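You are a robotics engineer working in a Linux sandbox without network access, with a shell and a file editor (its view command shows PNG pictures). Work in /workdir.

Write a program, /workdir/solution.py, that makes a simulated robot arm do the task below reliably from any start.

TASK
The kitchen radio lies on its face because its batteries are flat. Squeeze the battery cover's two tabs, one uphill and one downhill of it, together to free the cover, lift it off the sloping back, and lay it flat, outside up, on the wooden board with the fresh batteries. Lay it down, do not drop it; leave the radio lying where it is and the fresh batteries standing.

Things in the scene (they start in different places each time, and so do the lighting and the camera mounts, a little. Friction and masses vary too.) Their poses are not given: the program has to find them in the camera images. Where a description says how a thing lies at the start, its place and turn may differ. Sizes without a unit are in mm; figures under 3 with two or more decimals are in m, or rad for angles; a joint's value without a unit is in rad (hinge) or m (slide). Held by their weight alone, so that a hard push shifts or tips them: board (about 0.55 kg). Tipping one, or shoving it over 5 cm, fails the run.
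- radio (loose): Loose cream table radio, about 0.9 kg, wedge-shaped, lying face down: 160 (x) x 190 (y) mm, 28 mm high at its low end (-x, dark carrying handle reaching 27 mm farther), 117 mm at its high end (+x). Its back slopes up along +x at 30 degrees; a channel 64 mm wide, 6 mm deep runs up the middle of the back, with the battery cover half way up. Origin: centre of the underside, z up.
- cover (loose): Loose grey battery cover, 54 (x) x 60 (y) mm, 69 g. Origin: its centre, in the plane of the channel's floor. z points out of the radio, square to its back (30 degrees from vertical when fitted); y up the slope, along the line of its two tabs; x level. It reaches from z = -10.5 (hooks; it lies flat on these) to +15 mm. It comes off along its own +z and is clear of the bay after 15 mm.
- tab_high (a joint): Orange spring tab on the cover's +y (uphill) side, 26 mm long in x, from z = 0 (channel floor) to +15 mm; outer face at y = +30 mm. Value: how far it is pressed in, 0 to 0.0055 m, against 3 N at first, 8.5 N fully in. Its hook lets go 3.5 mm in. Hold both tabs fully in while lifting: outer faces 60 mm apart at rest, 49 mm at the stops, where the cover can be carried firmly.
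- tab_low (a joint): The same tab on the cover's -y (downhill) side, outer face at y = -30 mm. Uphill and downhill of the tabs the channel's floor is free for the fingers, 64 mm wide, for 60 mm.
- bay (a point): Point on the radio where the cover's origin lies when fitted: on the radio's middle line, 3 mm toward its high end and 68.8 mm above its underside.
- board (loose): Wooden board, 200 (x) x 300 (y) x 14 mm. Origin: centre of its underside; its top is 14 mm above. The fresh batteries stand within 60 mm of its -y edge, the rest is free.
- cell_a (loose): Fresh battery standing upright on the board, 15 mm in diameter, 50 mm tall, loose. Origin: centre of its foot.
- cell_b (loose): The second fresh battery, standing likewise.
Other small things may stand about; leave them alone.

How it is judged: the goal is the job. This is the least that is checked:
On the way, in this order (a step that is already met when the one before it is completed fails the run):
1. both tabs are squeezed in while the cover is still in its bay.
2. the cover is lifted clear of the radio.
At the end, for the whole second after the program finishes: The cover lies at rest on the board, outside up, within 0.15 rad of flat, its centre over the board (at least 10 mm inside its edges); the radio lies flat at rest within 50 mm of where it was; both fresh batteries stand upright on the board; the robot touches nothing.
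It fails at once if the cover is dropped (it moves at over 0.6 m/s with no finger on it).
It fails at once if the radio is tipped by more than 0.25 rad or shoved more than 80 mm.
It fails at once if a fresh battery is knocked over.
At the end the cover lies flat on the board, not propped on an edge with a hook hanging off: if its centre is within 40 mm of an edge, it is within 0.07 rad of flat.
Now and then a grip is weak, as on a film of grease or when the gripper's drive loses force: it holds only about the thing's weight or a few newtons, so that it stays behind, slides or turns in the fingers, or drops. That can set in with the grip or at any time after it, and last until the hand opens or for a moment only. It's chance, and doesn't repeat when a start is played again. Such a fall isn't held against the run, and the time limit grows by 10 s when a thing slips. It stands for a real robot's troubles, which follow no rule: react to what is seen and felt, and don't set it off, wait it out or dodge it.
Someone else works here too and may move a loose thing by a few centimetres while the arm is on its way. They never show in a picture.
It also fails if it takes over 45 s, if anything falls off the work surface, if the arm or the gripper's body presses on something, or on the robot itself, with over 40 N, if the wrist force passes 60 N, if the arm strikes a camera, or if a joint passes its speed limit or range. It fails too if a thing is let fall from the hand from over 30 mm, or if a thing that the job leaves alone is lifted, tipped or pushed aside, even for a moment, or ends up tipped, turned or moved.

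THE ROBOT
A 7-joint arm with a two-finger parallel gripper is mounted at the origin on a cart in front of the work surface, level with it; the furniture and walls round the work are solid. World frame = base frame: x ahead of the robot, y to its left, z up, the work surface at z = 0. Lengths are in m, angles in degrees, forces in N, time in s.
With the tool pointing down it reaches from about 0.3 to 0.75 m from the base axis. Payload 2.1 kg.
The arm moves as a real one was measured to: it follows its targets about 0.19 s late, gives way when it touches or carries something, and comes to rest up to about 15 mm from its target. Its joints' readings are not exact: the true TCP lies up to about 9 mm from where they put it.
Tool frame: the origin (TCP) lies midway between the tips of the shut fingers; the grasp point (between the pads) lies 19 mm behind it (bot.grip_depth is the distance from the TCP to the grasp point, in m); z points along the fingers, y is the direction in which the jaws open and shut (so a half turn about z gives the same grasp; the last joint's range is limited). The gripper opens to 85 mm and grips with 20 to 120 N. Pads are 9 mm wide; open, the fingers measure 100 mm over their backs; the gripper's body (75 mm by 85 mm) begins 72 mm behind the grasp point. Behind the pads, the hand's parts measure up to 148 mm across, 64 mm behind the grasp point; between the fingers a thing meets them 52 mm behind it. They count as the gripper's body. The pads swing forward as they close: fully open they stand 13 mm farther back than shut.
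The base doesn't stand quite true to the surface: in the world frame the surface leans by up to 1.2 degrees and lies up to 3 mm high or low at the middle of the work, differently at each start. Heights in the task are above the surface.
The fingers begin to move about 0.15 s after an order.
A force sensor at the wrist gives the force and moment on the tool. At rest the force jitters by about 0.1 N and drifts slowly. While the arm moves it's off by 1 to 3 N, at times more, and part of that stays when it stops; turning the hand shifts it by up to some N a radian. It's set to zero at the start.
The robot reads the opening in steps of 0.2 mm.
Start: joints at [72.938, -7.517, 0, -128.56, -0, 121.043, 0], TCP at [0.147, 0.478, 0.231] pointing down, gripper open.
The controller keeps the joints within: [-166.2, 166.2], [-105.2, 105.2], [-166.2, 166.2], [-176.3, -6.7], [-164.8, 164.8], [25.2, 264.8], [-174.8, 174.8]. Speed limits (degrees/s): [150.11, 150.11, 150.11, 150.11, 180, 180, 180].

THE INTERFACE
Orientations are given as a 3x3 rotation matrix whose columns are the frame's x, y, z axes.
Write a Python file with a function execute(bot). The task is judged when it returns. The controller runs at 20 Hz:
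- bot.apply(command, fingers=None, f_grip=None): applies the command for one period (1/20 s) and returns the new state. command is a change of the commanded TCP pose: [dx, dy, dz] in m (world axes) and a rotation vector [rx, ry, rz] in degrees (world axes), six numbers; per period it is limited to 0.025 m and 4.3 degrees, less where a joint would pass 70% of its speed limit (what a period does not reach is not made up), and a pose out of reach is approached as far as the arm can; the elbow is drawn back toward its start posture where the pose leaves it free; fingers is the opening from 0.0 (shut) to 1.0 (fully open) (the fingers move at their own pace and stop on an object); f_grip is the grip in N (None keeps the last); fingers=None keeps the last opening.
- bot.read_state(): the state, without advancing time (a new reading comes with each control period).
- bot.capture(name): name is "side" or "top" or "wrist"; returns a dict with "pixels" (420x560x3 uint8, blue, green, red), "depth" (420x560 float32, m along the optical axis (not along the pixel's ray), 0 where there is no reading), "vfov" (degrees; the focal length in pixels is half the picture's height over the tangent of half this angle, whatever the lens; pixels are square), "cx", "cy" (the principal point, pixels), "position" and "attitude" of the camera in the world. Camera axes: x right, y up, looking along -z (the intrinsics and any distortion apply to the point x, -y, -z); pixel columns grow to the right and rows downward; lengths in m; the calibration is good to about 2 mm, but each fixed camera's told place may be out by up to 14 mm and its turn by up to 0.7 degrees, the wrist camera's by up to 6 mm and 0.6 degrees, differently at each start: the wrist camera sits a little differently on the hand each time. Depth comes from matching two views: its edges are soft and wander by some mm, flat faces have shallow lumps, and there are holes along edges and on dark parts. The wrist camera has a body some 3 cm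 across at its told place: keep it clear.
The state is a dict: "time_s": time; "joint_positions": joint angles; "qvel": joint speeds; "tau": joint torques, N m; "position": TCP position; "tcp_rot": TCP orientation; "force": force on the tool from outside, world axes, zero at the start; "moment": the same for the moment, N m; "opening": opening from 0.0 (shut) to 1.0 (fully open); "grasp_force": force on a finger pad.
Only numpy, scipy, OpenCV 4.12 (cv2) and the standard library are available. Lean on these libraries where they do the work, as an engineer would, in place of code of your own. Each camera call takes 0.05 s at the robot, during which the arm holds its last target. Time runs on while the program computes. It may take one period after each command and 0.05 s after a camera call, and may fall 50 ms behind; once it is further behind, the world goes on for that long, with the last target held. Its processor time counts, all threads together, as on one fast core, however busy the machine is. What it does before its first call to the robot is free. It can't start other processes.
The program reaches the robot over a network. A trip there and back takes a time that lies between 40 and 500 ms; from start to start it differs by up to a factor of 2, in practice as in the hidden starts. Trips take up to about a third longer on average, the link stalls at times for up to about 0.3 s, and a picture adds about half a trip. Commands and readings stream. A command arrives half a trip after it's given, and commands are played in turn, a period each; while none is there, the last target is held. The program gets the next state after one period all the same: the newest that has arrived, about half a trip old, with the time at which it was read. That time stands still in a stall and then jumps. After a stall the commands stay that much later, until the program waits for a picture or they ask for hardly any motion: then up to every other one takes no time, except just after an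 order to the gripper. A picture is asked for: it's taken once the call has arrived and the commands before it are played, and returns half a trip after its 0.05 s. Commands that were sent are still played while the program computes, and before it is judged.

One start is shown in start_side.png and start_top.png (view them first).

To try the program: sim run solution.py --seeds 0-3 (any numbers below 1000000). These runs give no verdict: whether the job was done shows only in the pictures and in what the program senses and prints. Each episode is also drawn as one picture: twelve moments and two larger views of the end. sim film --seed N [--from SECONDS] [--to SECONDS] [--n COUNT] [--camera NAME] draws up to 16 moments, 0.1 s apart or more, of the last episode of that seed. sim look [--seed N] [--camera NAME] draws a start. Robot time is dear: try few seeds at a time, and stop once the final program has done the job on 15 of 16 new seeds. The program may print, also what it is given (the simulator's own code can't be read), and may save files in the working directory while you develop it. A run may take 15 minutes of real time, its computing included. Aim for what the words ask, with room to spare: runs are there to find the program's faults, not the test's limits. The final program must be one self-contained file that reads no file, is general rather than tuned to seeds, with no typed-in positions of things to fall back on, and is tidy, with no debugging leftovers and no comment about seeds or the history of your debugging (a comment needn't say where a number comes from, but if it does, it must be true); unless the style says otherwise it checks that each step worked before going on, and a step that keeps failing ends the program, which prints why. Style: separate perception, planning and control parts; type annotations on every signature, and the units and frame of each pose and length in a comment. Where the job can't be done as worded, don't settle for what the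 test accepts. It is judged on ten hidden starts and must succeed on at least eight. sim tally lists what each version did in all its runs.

View /workdir/start_side.png

View /workdir/start_top.png

```bash
cd /workdir; ls -la; sim --help; sim run --help; sim look --help; nproc; python3 -c "import scipy,numpy,sys;print(scipy.__version__,numpy.__version__,sys.version)"; python3 -c "import matplotlib"
```

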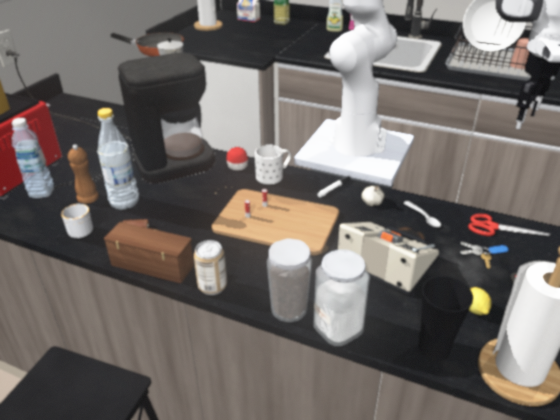

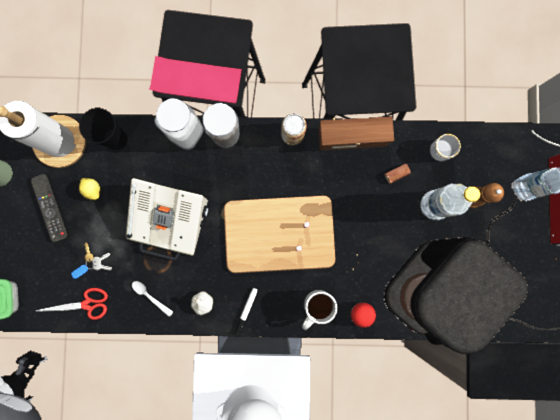

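```text
total 580
drwxr-xr-x  3 agent agent   4096 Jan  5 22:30 .
drwxr-xr-x 23 root  root    4096 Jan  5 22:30 ..
drwxr-xr-x  2 agent agent   4096 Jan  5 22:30 pics
-rw-r--r--  1 agent agent 296593 Jan  1  1970 start_side.png
-rw-r--r--  1 agent agent 280327 Jan  1  1970 start_top.png
usage: sim [-h] {run,look,film,tally} ...

positional arguments:
  {run,look,film,tally}

options:
  -h, --help            show this help message and exit
usage: sim run [-h] [--seeds SEEDS] [--film] program

positional arguments:
  program

options:
  -h, --help     show this help message and exit
  --seeds SEEDS
  --film
usage: sim look [-h] [--seed SEED] [--camera CAMERA]

options:
  -h, --help       show this help message and exit
  --seed SEED
  --camera CAMERA
4
1.16.1 2.3.5 3.13.15 (main, Aug  5 2026, 12:25:43) [GCC 15.3.0]
Traceback (most recent call last):
  File "<string>", line 1, in <module>
    import matplotlib
ModuleNotFoundError: No module named 'matplotlib'
```

```bash
cd /workdir; for s in 1 2 3 4 5 6; do sim look --seed $s --camera top; done; sim look --seed 1 --camera wrist; sim look --seed 1; ls pics; sim tally
```

```text
picture: /workdir/pics/look_1.png
picture: /workdir/pics/look_2.png
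picture: /workdir/pics/look_3.png
picture: /workdir/pics/look_4.png
picture: /workdir/pics/look_5.png
picture: /workdir/pics/look_6.png
picture: /workdir/pics/look_7.png
picture: /workdir/pics/look_8.png
look_1.png
look_2.png
look_3.png
look_4.png
look_5.png
look_6.png
look_7.png
look_8.png
no runs yet
```

```bash
cd /workdir; python3 -c "
import cv2,numpy as np
I=[cv2.imread(f'pics/look_{i}.png') for i in range(1,9)]
print([i.shape for i in I])
cv2.imwrite('m.png',np.vstack([np.hstack(I[0:3]),np.hstack(I[3:6]),np.hstack(I[6:8]+[I[7]*0])]))"
```

View /workdir/m.png

```text
[(420, 560, 3), (420, 560, 3), (420, 560, 3), (420, 560, 3), (420, 560, 3), (420, 560, 3), (420, 560, 3), (420, 560, 3)]
```

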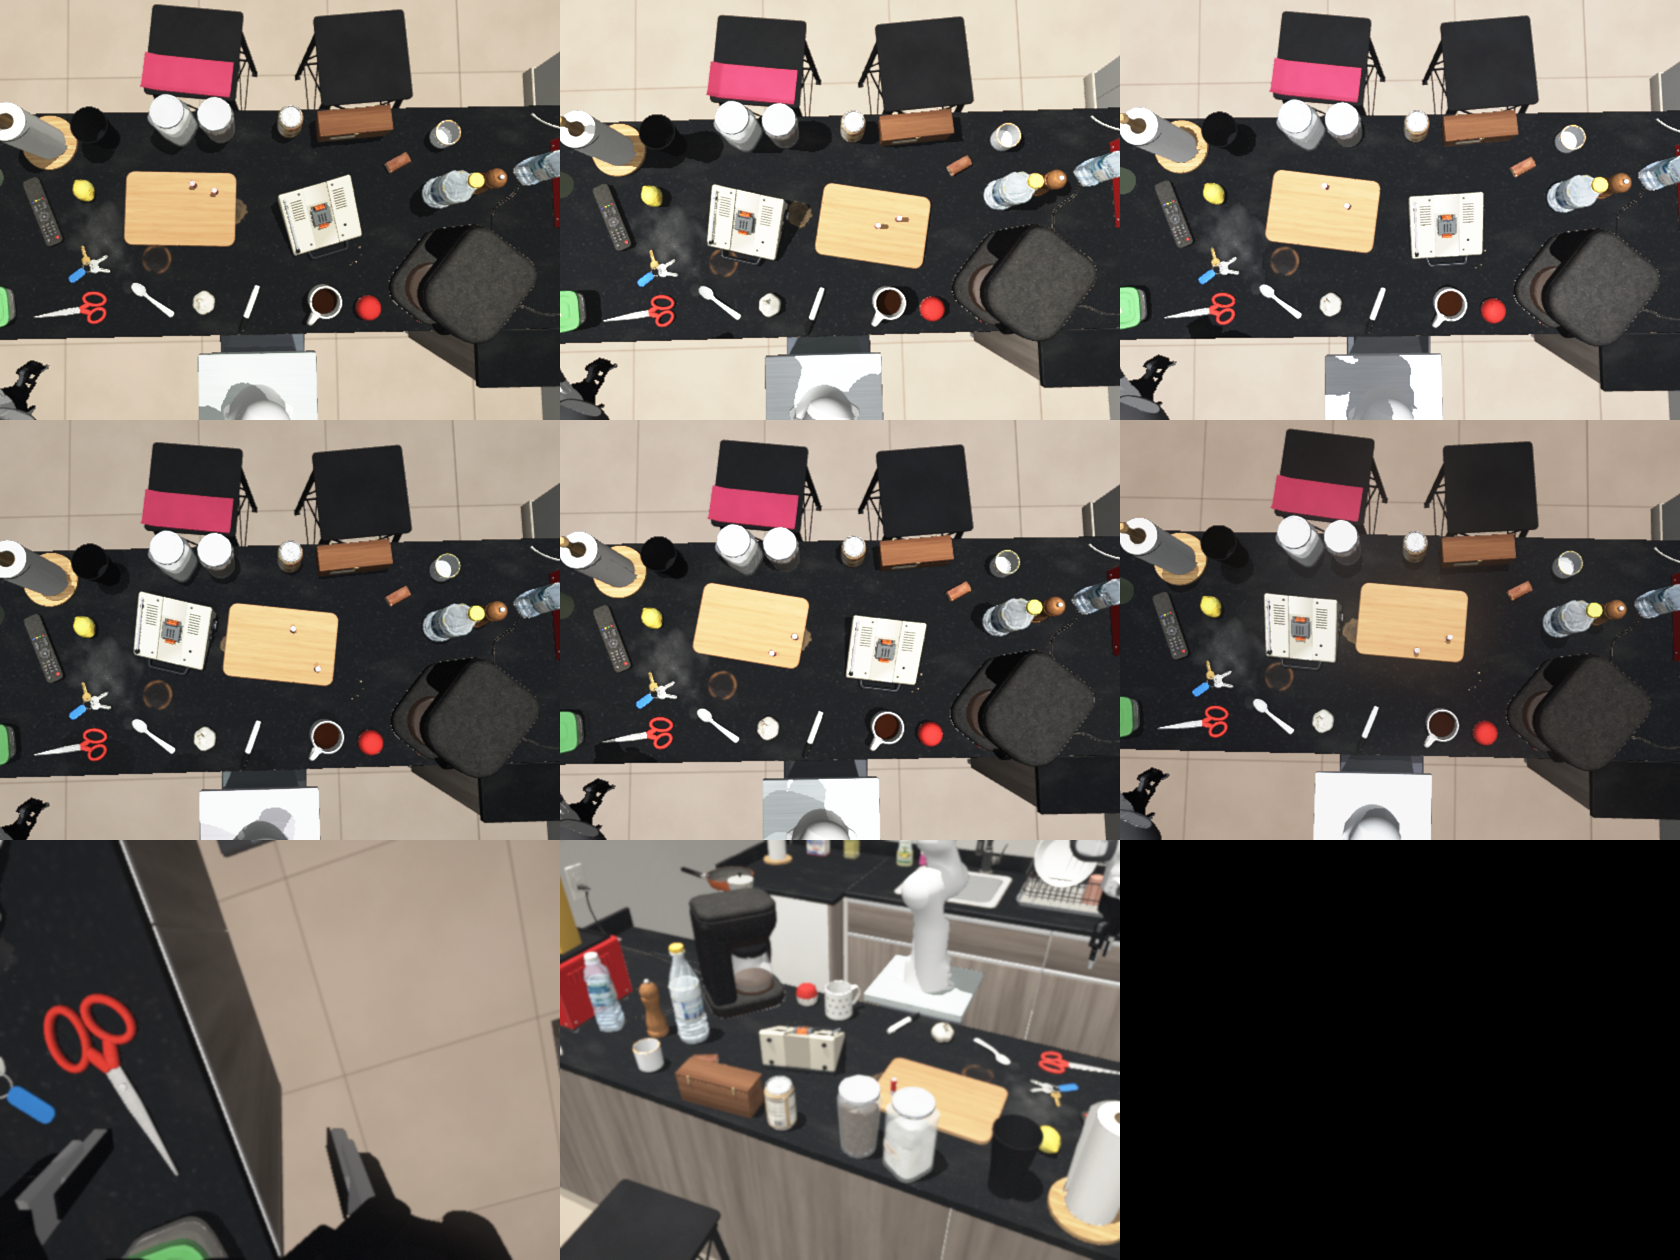

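```bash
cd /workdir; mkdir -p data; cat > grab.py <<'E'
import numpy as np, pickle, time, os
def execute(bot):
    s=bot.read_state()
    d={'state':s}
    for n in ('top','side','wrist'):
        d[n]=bot.capture(n); print(n,bot.read_state()['time_s'])
    k=int(d['top']['pixels'].sum())%100000
    pickle.dump(d,open(f'data/g{k}.pkl','wb'))
    np.set_printoptions(precision=4,suppress=True)
    print(k,s,bot.grip_depth,[a for a in dir(bot) if a[0]!='_'])
    for n in ('top','side','wrist'):
        print(n,{a:b for a,b in d[n].items() if a not in('pixels','depth')})
    R=np.array(s['tcp_rot']);print(R.T@(np.array(d['wrist']['position'])-s['position']),R.T@d['wrist']['attitude'])
E
sim run grab.py --seeds 0-3; ls data pics
```

```text
seed 0: ran (1.77 s)
  peaks (forces smoothed over 0.04 s; joint_speed as a share of its limit): {'wrist_N': 0.03, 'joint_speed': 0.0}
  printed:
    top 0.1083
    side 0.25
    wrist 0.4417
    197 {'time_s': 0.0, 'joint_positions': array([  72.9373,   -7.3988,    0.0004, -128.5679,    0.    ,  121.0384,
              0.0004]), 'qvel': array([-0.1586, -0.0616, -0.1307, -0.0066,  0.0783,  0.2267,  0.0251]), 'tau': array([ -0.1278, -26.8732,  -0.2466,  23.2687,   0.6704,   2.4217,
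             0.074 ]), 'position': array([0.1466, 0.4777, 0.2302]), 'tcp_rot': array([[ 0.2934,  0.956 , -0.0007],
           [ 0.956 , -0.2934, -0.0022],
           [-0.0023,  0.    , -1.    ]]), 'force': array([0., 0., 0.]), 'moment': array([-0.004 , -0.0026, -0.006 ]), 'grasp_force': 0.0, 'opening': 1.0004683840749415} 0.0187 ['PlanningError', 'apply', 'capture', 'grip_depth', 'read_state']
    top {'vfov': 45.4233498947549, 'cx': 274.1762212129113, 'cy': 214.73264878649417, 'position': array([ 0.4394, -0.0428,  1.3864]), 'attitude': array([[-0.003 ,  0.9963, -0.0857],
           [-0.9999, -0.0039, -0.0097],
           [-0.01  ,  0.0856,  0.9963]])}
    side {'vfov': 43.28970734832785, 'cx': 279.82939309029285, 'cy': 208.1795938973819, 'position': array([1.4993, 0.3869, 0.8413]), 'attitude': array([[-0.4213, -0.5249,  0.7396],
           [ 0.9069, -0.2481,  0.3404],
           [ 0.0048,  0.8142,  0.5806]])}
    wrist {'vfov': 51.91477999309887, 'cx': 273.85901351705985, 'cy': 212.72246693920297, 'position': array([0.1081, 0.4093, 0.4025]), 'attitude': array([[-0.9561, -0.2818, -0.0801],
           [ 0.293 , -0.9203, -0.2594],
           [-0.0006, -0.2714,  0.9625]])}
    [-0.0771 -0.0168 -0.1721] [[-0.0005 -0.9618 -0.2736]
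     [-1.      0.0006 -0.0005]
     [ 0.0006  0.2736 -0.9618]]
seed 1: ran (1.82 s)
  peaks (forces smoothed over 0.04 s; joint_speed as a share of its limit): {'wrist_N': 0.04, 'joint_speed': 0.0}
  printed:
    top 0.125
    side 0.3083
    wrist 0.4833
    10321 {'time_s': 0.0, 'joint_positions': array([  72.9376,   -7.396 ,    0.0001, -128.5676,    0.0001,  121.0393,
             -0.0001]), 'qvel': array([-0.1301, -0.0032,  0.1548,  0.134 ,  0.0882,  0.1087,  0.0719]), 'tau': array([ -0.4512, -26.4   ,  -0.6005,  23.4404,   0.7015,   2.4703,
             0.0729]), 'position': array([0.1466, 0.4777, 0.2302]), 'tcp_rot': array([[ 0.2934,  0.956 , -0.0007],
           [ 0.956 , -0.2934, -0.0022],
           [-0.0023, -0.    , -1.    ]]), 'force': array([0., 0., 0.]), 'moment': array([ 0.0059, -0.0135,  0.004 ]), 'grasp_force': 0.0, 'opening': 1.0004683840749415} 0.0187 ['PlanningError', 'apply', 'capture', 'grip_depth', 'read_state']
    top {'vfov': 45.4233498947549, 'cx': 274.1762212129113, 'cy': 214.73264878649417, 'position': array([ 0.4515, -0.0335,  1.3742]), 'attitude': array([[-0.019 ,  0.9988, -0.0456],
           [-0.9998, -0.0189,  0.0024],
           [ 0.0016,  0.0457,  0.999 ]])}
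    side {'vfov': 43.28970734832785, 'cx': 279.82939309029285, 'cy': 208.1795938973819, 'position': array([1.5309, 0.4013, 0.8413]), 'attitude': array([[-0.4208, -0.5237,  0.7407],
           [ 0.9072, -0.2409,  0.345 ],
           [-0.0023,  0.8171,  0.5764]])}
    wrist {'vfov': 51.91477999309887, 'cx': 273.85901351705985, 'cy': 212.72246693920297, 'position': array([0.1081, 0.4093, 0.4025]), 'attitude': array([[-0.9561, -0.2818, -0.0801],
           [ 0.293 , -0.9203, -0.2593],
           [-0.0006, -0.2714,  0.9625]])}
    [-0.0771 -0.0168 -0.1721] [[-0.0005 -0.9618 -0.2736]
     [-1.      0.0006 -0.0005]
     [ 0.0006  0.2736 -0.9618]]
seed 2: ran (1.77 s)
  peaks (forces smoothed over 0.04 s; joint_speed as a share of its limit): {'wrist_N': 0.05, 'joint_speed': 0.0}
  printed:
    top 0.2083
    side 0.325
    wrist 0.45
    3756 {'time_s': 0.0, 'joint_positions': array([  72.9379,   -7.3991,    0.0002, -128.5681,   -0.0002,  121.0394,
              0.0001]), 'qvel': array([ 0.0949,  0.0384,  0.0955, -0.1391,  0.0741,  0.0488,  0.0153]), 'tau': array([ -0.0489, -26.9693,  -0.192 ,  23.2371,   0.6799,   2.4158,
             0.0367]), 'position': array([0.1466, 0.4777, 0.2302]), 'tcp_rot': array([[ 0.2934,  0.956 , -0.0007],
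           [ 0.956 , -0.2934, -0.0022],
           [-0.0023,  0.    , -1.    ]]), 'force': array([0., 0., 0.]), 'moment': array([ 0.0015,  0.0077, -0.0042]), 'grasp_force': 0.0, 'opening': 1.0004683840749415} 0.0187 ['PlanningError', 'apply', 'capture', 'grip_depth', 'read_state']
    top {'vfov': 45.4233498947549, 'cx': 274.1762212129113, 'cy': 214.73264878649417, 'position': array([ 0.4171, -0.0659,  1.4094]), 'attitude': array([[-0.0306,  0.9954, -0.0906],
           [-0.9993, -0.0324, -0.0186],
           [-0.0214,  0.09  ,  0.9957]])}
    side {'vfov': 43.28970734832785, 'cx': 279.82939309029285, 'cy': 208.1795938973819, 'position': array([1.5211, 0.3884, 0.8637]), 'attitude': array([[-0.3992, -0.5547,  0.73  ],
           [ 0.9169, -0.2402,  0.3189],
           [-0.0016,  0.7966,  0.6045]])}
    wrist {'vfov': 51.91477999309887, 'cx': 273.85901351705985, 'cy': 212.72246693920297, 'position': array([0.108 , 0.4093, 0.4025]), 'attitude': array([[-0.9561, -0.2818, -0.0801],
           [ 0.293 , -0.9203, -0.2594],
           [-0.0006, -0.2714,  0.9625]])}
    [-0.0771 -0.0168 -0.1721] [[-0.0005 -0.9618 -0.2736]
     [-1.      0.0006 -0.0005]
     [ 0.0006  0.2736 -0.9618]]
seed 3: ran (1.66 s)
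  peaks (forces smoothed over 0.04 s; joint_speed as a share of its limit): {'wrist_N': 0.05, 'joint_speed': 0.0}
  printed:
    top 0.1
    side 0.225
    wrist 0.3417
    96188 {'time_s': 0.0, 'joint_positions': array([  72.937 ,   -7.3986,   -0.0005, -128.5679,    0.0004,  121.039 ,
              0.0001]), 'qvel': array([ 0.0136,  0.0841, -0.0056, -0.0588,  0.0148, -0.1079,  0.0067]), 'tau': array([  0.4599, -26.8734,   0.3568,  23.2288,   0.6899,   2.4423,
             0.0799]), 'position': array([0.1466, 0.4777, 0.2302]), 'tcp_rot': array([[ 0.2934,  0.956 , -0.0007],
           [ 0.956 , -0.2934, -0.0022],
           [-0.0023, -0.    , -1.    ]]), 'force': array([0., 0., 0.]), 'moment': array([-0.0039, -0.0055, -0.0083]), 'grasp_force': 0.0, 'opening': 1.0004683840749415} 0.0187 ['PlanningError', 'apply', 'capture', 'grip_depth', 'read_state']
    top {'vfov': 45.4233498947549, 'cx': 274.1762212129113, 'cy': 214.73264878649417, 'position': array([ 0.4085, -0.0544,  1.3991]), 'attitude': array([[-0.0121,  0.9959, -0.0895],
           [-0.9999, -0.0125, -0.0038],
           [-0.0049,  0.0894,  0.996 ]])}
    side {'vfov': 43.28970734832785, 'cx': 279.82939309029285, 'cy': 208.1795938973819, 'position': array([1.4814, 0.3964, 0.8719]), 'attitude': array([[-0.4196, -0.5594,  0.7149],
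           [ 0.9077, -0.2653,  0.3252],
           [ 0.0078,  0.7853,  0.619 ]])}
    wrist {'vfov': 51.91477999309887, 'cx': 273.85901351705985, 'cy': 212.72246693920297, 'position': array([0.1081, 0.4093, 0.4025]), 'attitude': array([[-0.9561, -0.2818, -0.0801],
           [ 0.293 , -0.9203, -0.2593],
           [-0.0006, -0.2714,  0.9625]])}
    [-0.0771 -0.0168 -0.1721] [[-0.0005 -0.9618 -0.2736]
     [-1.      0.0006 -0.0005]
     [ 0.0006  0.2736 -0.9618]]
4 run
data:
g10321.pkl
g197.pkl
g3756.pkl
g96188.pkl

pics:
look_1.png
look_2.png
look_3.png
look_4.png
look_5.png
look_6.png
look_7.png
look_8.png
```

```bash
cd /workdir; cat > u.py <<'E'
import numpy as np, cv2, pickle
np.set_printoptions(precision=4,suppress=True,linewidth=170)
def cloud(c):
    d=c['depth'];f=210/np.tan(np.radians(c['vfov'])/2)
    v,u=np.mgrid[:420,:560]
    P=np.dstack([(u-c['cx'])/f*d,-(v-c['cy'])/f*d,-d])
    return P@np.array(c['attitude']).T+c['position']
def cm(z,a,b,ok):
    im=cv2.applyColorMap(np.clip((z-a)/(b-a)*255,0,255).astype('u1'),cv2.COLORMAP_TURBO);im[~ok]=0;return im
E
python3 -c "
from u import *
rows=[]
for k in (197,10321,96188):
    d=pickle.load(open(f'data/g{k}.pkl','rb'));c=d['top'];P=cloud(c)
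    a=c['pixels'][140:290,100:400];b=cm(P[...,2],-.02,.13,c['depth']>0)[140:290,100:400]
    rows.append(cv2.resize(np.hstack([a,b]),None,fx=3,fy=3,interpolation=0))
cv2.imwrite('m.png',np.vstack(rows))
Q=P[c['depth']>0]
ys=np.arange(.6,-.66,-.05)
print('    ',' '.join('%3d'%round(y*100) for y in ys))
for x in np.arange(.85,.1,-.05):
    print('%.2f'%x,' '.join('%3d'%max(0,100*Q[(abs(Q[:,0]-x)<.025)&(abs(Q[:,1]-y)<.025),2].max(initial=0)) for y in ys))
rows=[]
for k in (197,10321,3756,96188):
    c=pickle.load(open(f'data/g{k}.pkl','rb'))['wrist']
    rows.append(np.hstack([cv2.convertScaleAbs(c['pixels'],alpha=1.6),cm(c['depth'],.1,.22,c['depth']>0)])[260:])
cv2.imwrite('m2.png',cv2.resize(np.vstack(rows),None,fx=1.6,fy=1.6))
"
```

View /workdir/m.png

View /workdir/m2.png

```text
      60  55  50  45  40  35  30  25  20  15  10   5   0  -5 -10 -15 -20 -25 -30 -35 -40 -45 -50 -55 -60 -65
0.85   0   0   0   1   0   0   0   0   0   0   8   0   0   0   0   0   0   0   0   0   0   0   0   0   0   0
0.80  21  22   4  13  14   9   5  17  19  19  18  17   1   4  12  11   9   9  10  10   8   1   1   2   2   1
0.75  26  32  25  15  14  13   1  18  19  19  18  18   1   3  12  12   9  10  10  10   8   2   5   6   5   2
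0.70  25  32  25  13  14  13   1   1  14  12  15  14   2   2   2   2   7   3   2   2   3   3   6   5   3   2
0.65   2   2   2   2   1   1   2   2   3   2   2   2   2   1   1   2   1   2   1   2   3   3   7   7   6   9
0.60   3   2   3   5   3   1   2   2   3   4   2   3   2   1   3  10  10  11   3   1   1  19  28  27  17  16
0.55   2   2   1   4   1   1   3   2   2   2   5   3   2   1  11  12  12  12   8   1   2  17  29  27  12   4
0.50   1   2   2   1   1   1   2   2   3   2   2   3   2   1   9  10   9  10   8   1   1   1   8   6   5   4
0.45   1   2   2   1   1   1   2   2   2   2   2   2   2   1   6   7   7   6   5   1   1  33  33  32   0   5
0.40   0   1   1   1   1   1   1   1   1   1   0   1   1   1   4   3   2   2   2   1  33  33  33  34  33  27
0.35   1   1   1   1   0   1   1   1   1   1   1   1   1   1   1   5   5   3   1   3  33  33  33  33  33  28
0.30   6   0   0   1   1   0   1   1   1   5   6   1   1   1   1   6   5   6   6   5  33  33  33  33  32  23
0.25   6   1   1   1   1   1   1   1   1   4   3   1   1   0   1   7   6   5   6   5  33  33  33  33   0   0
0.20   0   0  29  48  55   1   0   0   0   0   0   0   1   0   0   2   0   0   0   1   1  30  31  27  13   4
0.15  21  21  35  50  57  57   0   0   0   0   0   1   0   0   0   0   0   0   0   0   0   0   0   0   1   3
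```

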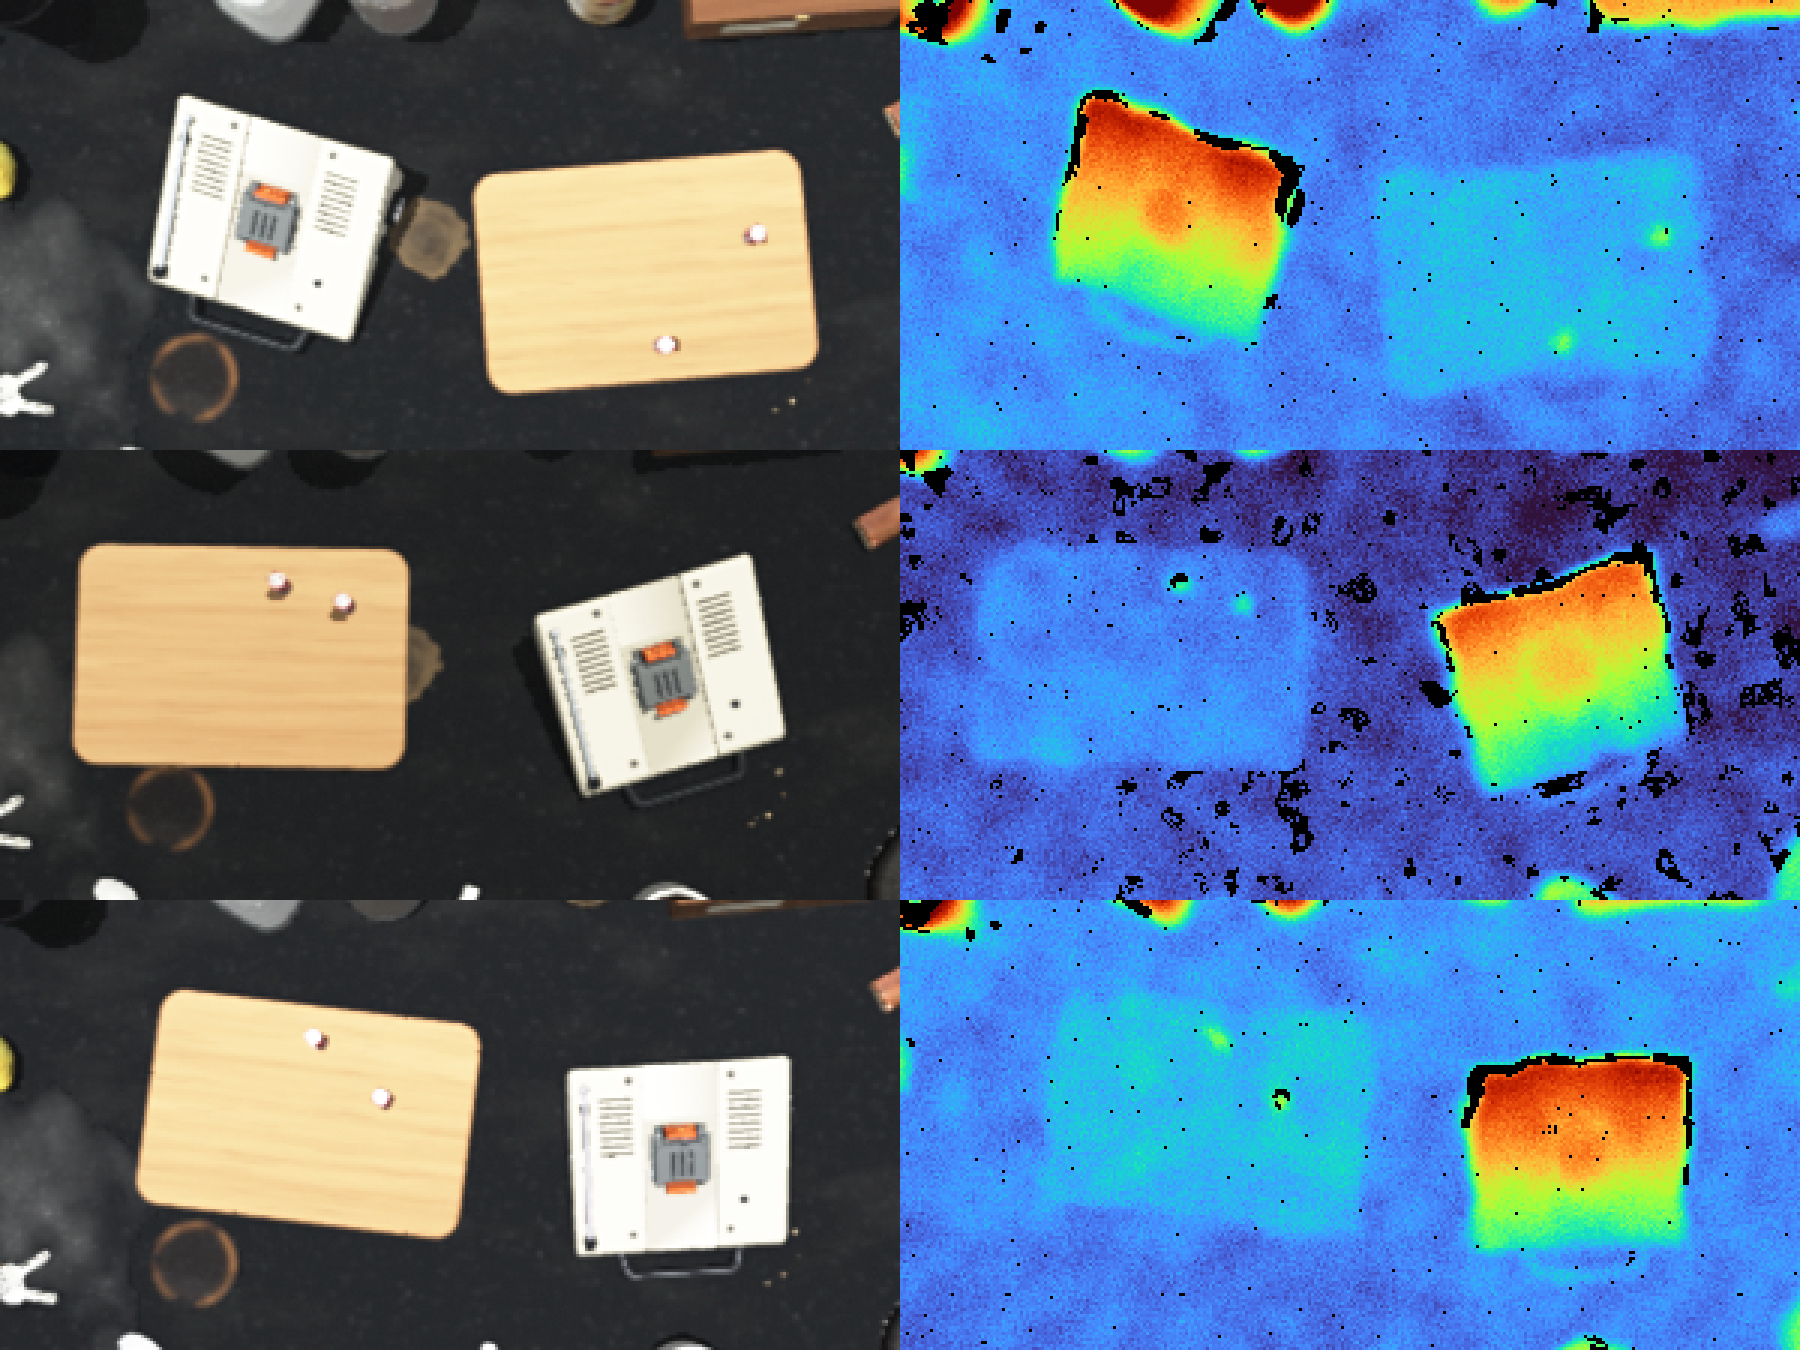

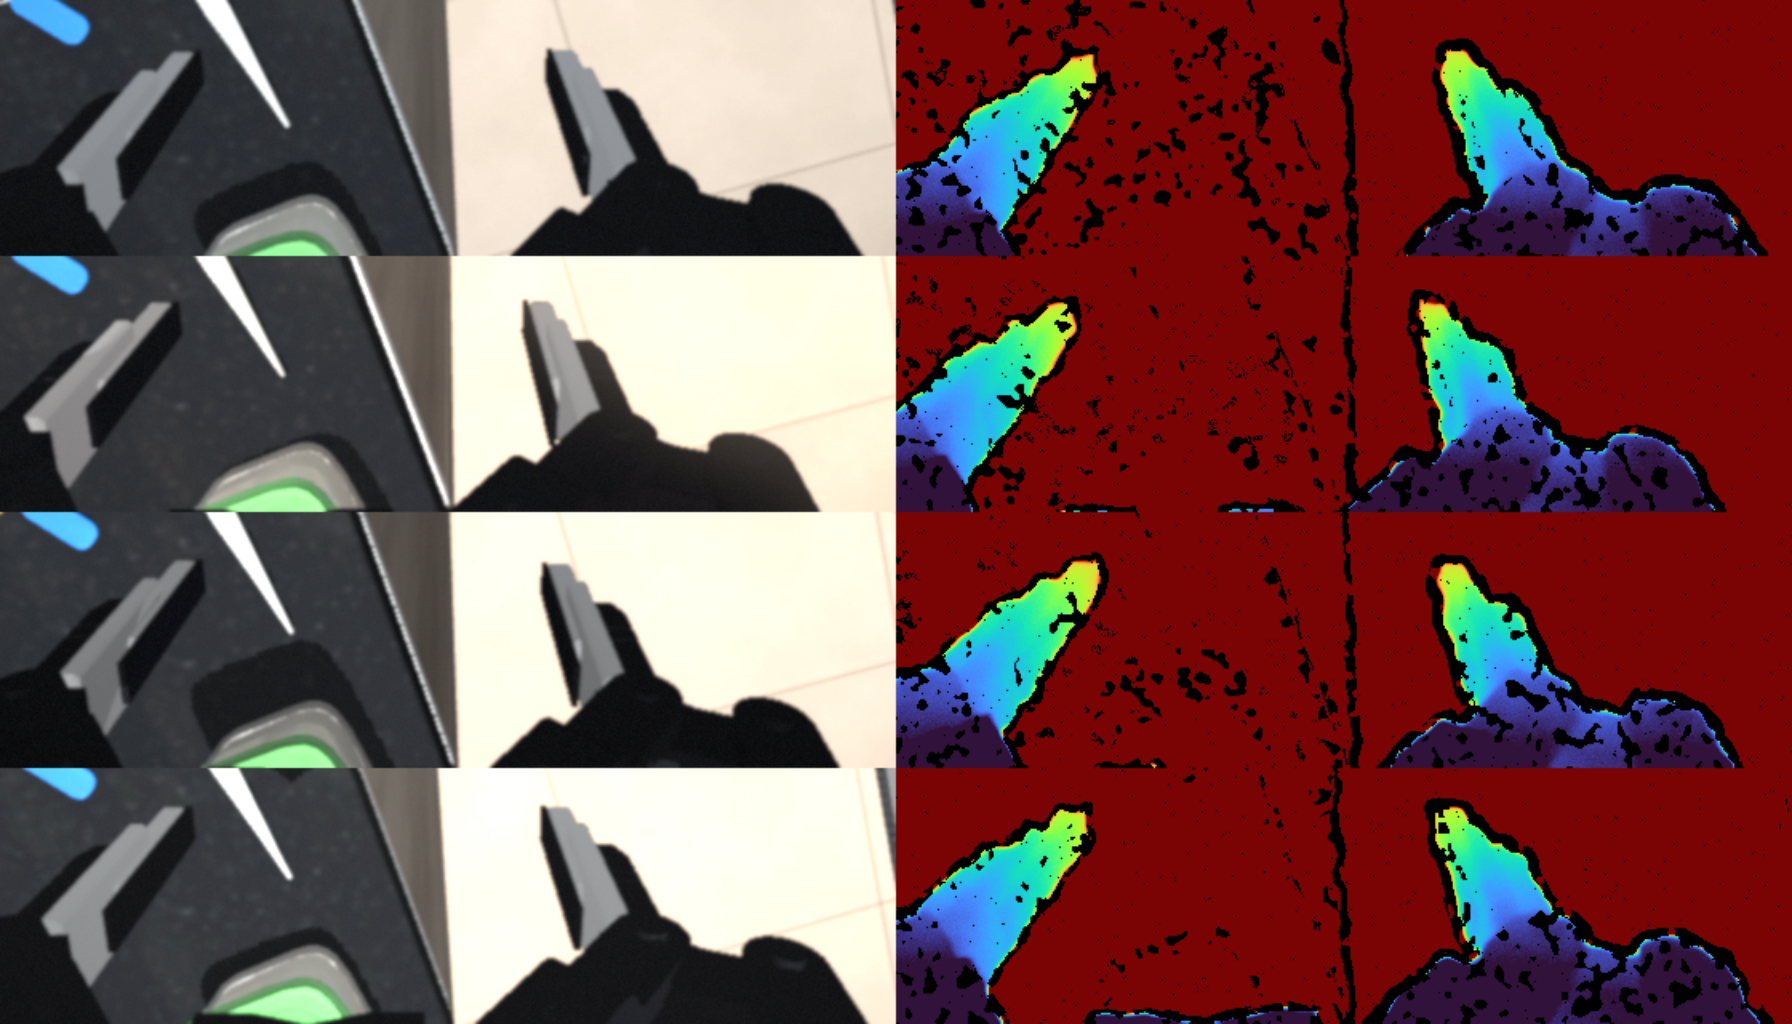

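```bash
cd /workdir; cat > a1.py <<'E'
from u import *
for k in (197,10321,3756,96188):
    d=pickle.load(open(f'data/g{k}.pkl','rb'));c=d['wrist'];s=d['state']
    T=(cloud(c)-s['position'])@s['tcp_rot']*1000
    near=(c['depth']>0)&(c['depth']<.2)
    g=c['pixels'].mean(2)
    print(k)
    for sg in(1,-1):
        m=near&(T[...,1]*sg>0)
        grey=cv2.erode((m&(g>50)&(g<125)).astype('u1'),np.ones((3,3)))>0
        for z in range(-55,-5,8):
            q=T[grey&(abs(T[...,2]-z)<4)]
            if len(q):print('  ',sg,z,len(q),'x',np.percentile(q[:,0],[10,50,90]).round(1),'y',np.percentile(q[:,1],[2,50,98]).round(1))
        print('  ',np.percentile(T[grey][:,2],[1,50,99]),T[grey].mean(0))
    c=d['top'];h=cv2.cvtColor(c['pixels'],cv2.COLOR_BGR2HSV);P=cloud(c)
    m=(h[...,0]>3)&(h[...,0]<16)&(h[...,1]>140)&(h[...,2]>110)
    n,l,st,ce=cv2.connectedComponentsWithStats(m.astype('u1'))
    for i in range(1,n):
        if st[i,4]>12:print('   blob',st[i,4],np.median(h[l==i],0),np.median(P[l==i],0))
E
python3 a1.py
```

```text
197
   1 -55 419 x [-5.2 -2.7  0.4] y [44.1 45.6 48.2]
   1 -47 318 x [-5.  -2.9 -0.4] y [43.8 45.4 47.9]
   1 -39 189 x [-4.4 -2.8 -0.9] y [43.6 45.  49.6]
   1 -31 97 x [-1.9 -0.4  0.2] y [44.1 45.5 52.1]
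   1 -23 50 x [0.  0.5 1.9] y [44.7 45.8 54.6]
   1 -15 6 x [1.9 2.6 3.7] y [47.5 48.  49.2]
   1 -7 3 x [4.9 5.2 5.4] y [50.  50.8 51. ]
   [-72.0534 -59.12   -21.8821] [ -0.9097  45.5395 -55.6027]
   -1 -55 397 x [-5.5 -4.3  5.5] y [-50.5 -46.8 -45.8]
   -1 -47 273 x [-5.4 -4.6 -0.7] y [-50.5 -46.9 -45.5]
   -1 -39 201 x [-5.3 -4.4 -1.2] y [-50.5 -46.9 -45.4]
   -1 -31 89 x [-3.7 -1.6 -0.4] y [-52.  -46.4 -45.2]
   -1 -23 77 x [-1.7 -1.1 -0.7] y [-49.8 -46.6 -45. ]
   -1 -15 14 x [-0.5  0.4  0.9] y [-49.2 -47.3 -45.4]
   [-70.2833 -54.5469 -19.477 ] [ -2.9519 -47.3164 -51.8938]
   blob 253 [ 14. 145. 173.] [ 0.585  -0.597   0.1479]
   blob 40 [ 10.  173.5 238. ] [0.5792 0.1862 0.0928]
   blob 31 [ 13. 146. 124.] [ 0.577  -0.6016  0.0466]
   blob 31 [ 10. 180. 225.] [0.5328 0.203  0.0591]
10321
   1 -55 452 x [-6.1 -3.9  1.9] y [50.  51.3 54.7]
   1 -47 309 x [-5.9 -4.  -1.7] y [49.4 51.  54.6]
   1 -39 213 x [-5.4 -4.1 -2. ] y [49.3 50.8 56.1]
   1 -31 99 x [-2.7 -2.  -1.5] y [49.  50.7 57.5]
   1 -23 68 x [-1.9 -1.5 -0.9] y [49.5 50.9 60. ]
   1 -15 14 x [-1.3 -0.6  0.8] y [50.1 52.4 54.8]
   1 -7 2 x [1.9 2.1 2.3] y [53.8 53.8 53.9]
   [-71.6556 -59.2477 -20.3228] [ -1.8332  51.1809 -55.2455]
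   -1 -55 423 x [-7.  -4.6  3.4] y [-44.8 -40.8 -39.5]
   -1 -47 264 x [-7.  -5.8 -2.1] y [-44.4 -41.  -39.2]
   -1 -39 161 x [-6.7 -5.5 -2.1] y [-43.6 -40.9 -39.1]
   -1 -31 79 x [-5.  -2.7 -1.6] y [-44.3 -40.4 -39. ]
   -1 -23 72 x [-2.4 -1.7 -1.2] y [-43.4 -40.8 -39.2]
   -1 -15 26 x [-0.9 -0.   1.7] y [-44.1 -41.4 -39.4]
   [-71.3287 -53.2933 -16.7466] [ -4.1596 -41.373  -50.6807]
   blob 250 [ 11. 142. 136.] [ 0.4515 -0.0335  1.3742]
   blob 19 [ 11. 141. 147.] [ 0.7287 -0.174   0.0667]
   blob 68 [ 10. 144. 156.] [ 0.6469 -0.3809 -0.0009]
   blob 202 [ 13. 152. 148.] [ 0.5832 -0.5858  0.1383]
   blob 46 [  9.5 185.  221.5] [ 0.5285 -0.1531  0.0778]
   blob 36 [  9.  187.  208.5] [ 0.4823 -0.1648  0.0541]
3756
   1 -55 530 x [-4.  -1.3  7.1] y [45.2 46.1 49.6]
   1 -47 291 x [-4.4 -2.7  0.1] y [45.  46.3 48.8]
   1 -39 259 x [-4.3 -2.6  0.3] y [45.2 46.5 49.5]
   1 -31 136 x [-3.  -0.7  0.3] y [44.6 46.3 53.7]
   1 -23 66 x [-0.6 -0.1  1.1] y [44.7 46.  51.1]
   1 -15 30 x [-0.2  0.4  1.8] y [45.  46.8 49. ]
   1 -7 2 x [2.9 3.4 4. ] y [47.3 47.7 48. ]
   [-68.1985 -55.9344 -18.2431] [ -0.508   46.5227 -51.9009]
   -1 -55 372 x [-3.9 -2.2  5.8] y [-49.3 -45.4 -44.7]
   -1 -47 314 x [-4.4 -3.3  0.4] y [-49.3 -45.7 -44.2]
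   -1 -39 144 x [-4.  -3.3 -0.7] y [-49.2 -45.8 -44. ]
   -1 -31 74 x [-2.2 -0.2  0.4] y [-47.6 -45.3 -44.2]
   -1 -23 93 x [-0.1  0.2  0.8] y [-48.4 -45.9 -44.2]
   -1 -15 31 x [0.2 0.8 2.5] y [-49.4 -47.  -44.4]
   [-69.4871 -51.6713 -16.5996] [ -1.6043 -46.1343 -49.3524]
   blob 30 [ 11.  141.  144.5] [ 0.8011 -0.3349  0.091 ]
   blob 30 [ 11. 142. 147.] [ 0.4171 -0.0659  1.4094]
   blob 33 [ 10. 145. 157.] [ 0.6623 -0.397   0.0218]
   blob 257 [ 14. 148. 177.] [ 0.6031 -0.5945  0.1455]
   blob 39 [ 10. 177. 230.] [0.5459 0.192  0.102 ]
   blob 29 [  9. 181. 202.] [0.4992 0.2022 0.0889]
96188
   1 -55 408 x [-9.2 -7.7 -4.1] y [45.6 46.8 50.4]
   1 -47 266 x [-8.8 -6.5 -4.5] y [45.1 46.4 50. ]
   1 -39 150 x [-8.1 -5.7 -4.5] y [44.9 46.5 52.2]
   1 -31 87 x [-4.9 -4.3 -3.5] y [45.1 46.8 56. ]
   1 -23 62 x [-4.9 -4.6 -3.5] y [45.3 47.4 51. ]
   1 -15 1 x [-3.4 -3.4 -3.4] y [49.7 49.7 49.7]
   [-72.8972 -61.0916 -23.5369] [ -4.9555  46.7625 -57.4316]
   -1 -55 366 x [-9.1 -8.1 -1.2] y [-48.7 -44.9 -43.7]
   -1 -47 237 x [-9.1 -8.1 -5.1] y [-48.6 -45.2 -43.4]
   -1 -39 164 x [-8.9 -6.9 -4.7] y [-49.3 -45.2 -43.5]
   -1 -31 80 x [-6.2 -4.9 -4.3] y [-46.7 -44.5 -43.4]
   -1 -23 52 x [-5.1 -4.7 -4.2] y [-47.2 -44.7 -43.4]
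   -1 -15 4 x [-3.6 -3.5 -3.4] y [-45.7 -44.8 -44. ]
   [-71.8435 -56.442  -22.2208] [ -6.6459 -45.4913 -53.4394]
   blob 205 [ 13. 145. 168.] [ 0.5858 -0.6067  0.1591]
   blob 19 [ 13. 146. 115.] [ 0.571  -0.6039  0.0694]
   blob 40 [ 10.  174.5 236.5] [ 0.5198 -0.1866  0.0886]
   blob 34 [  9.  170.5 221.5] [ 0.4722 -0.1862  0.0677]
```

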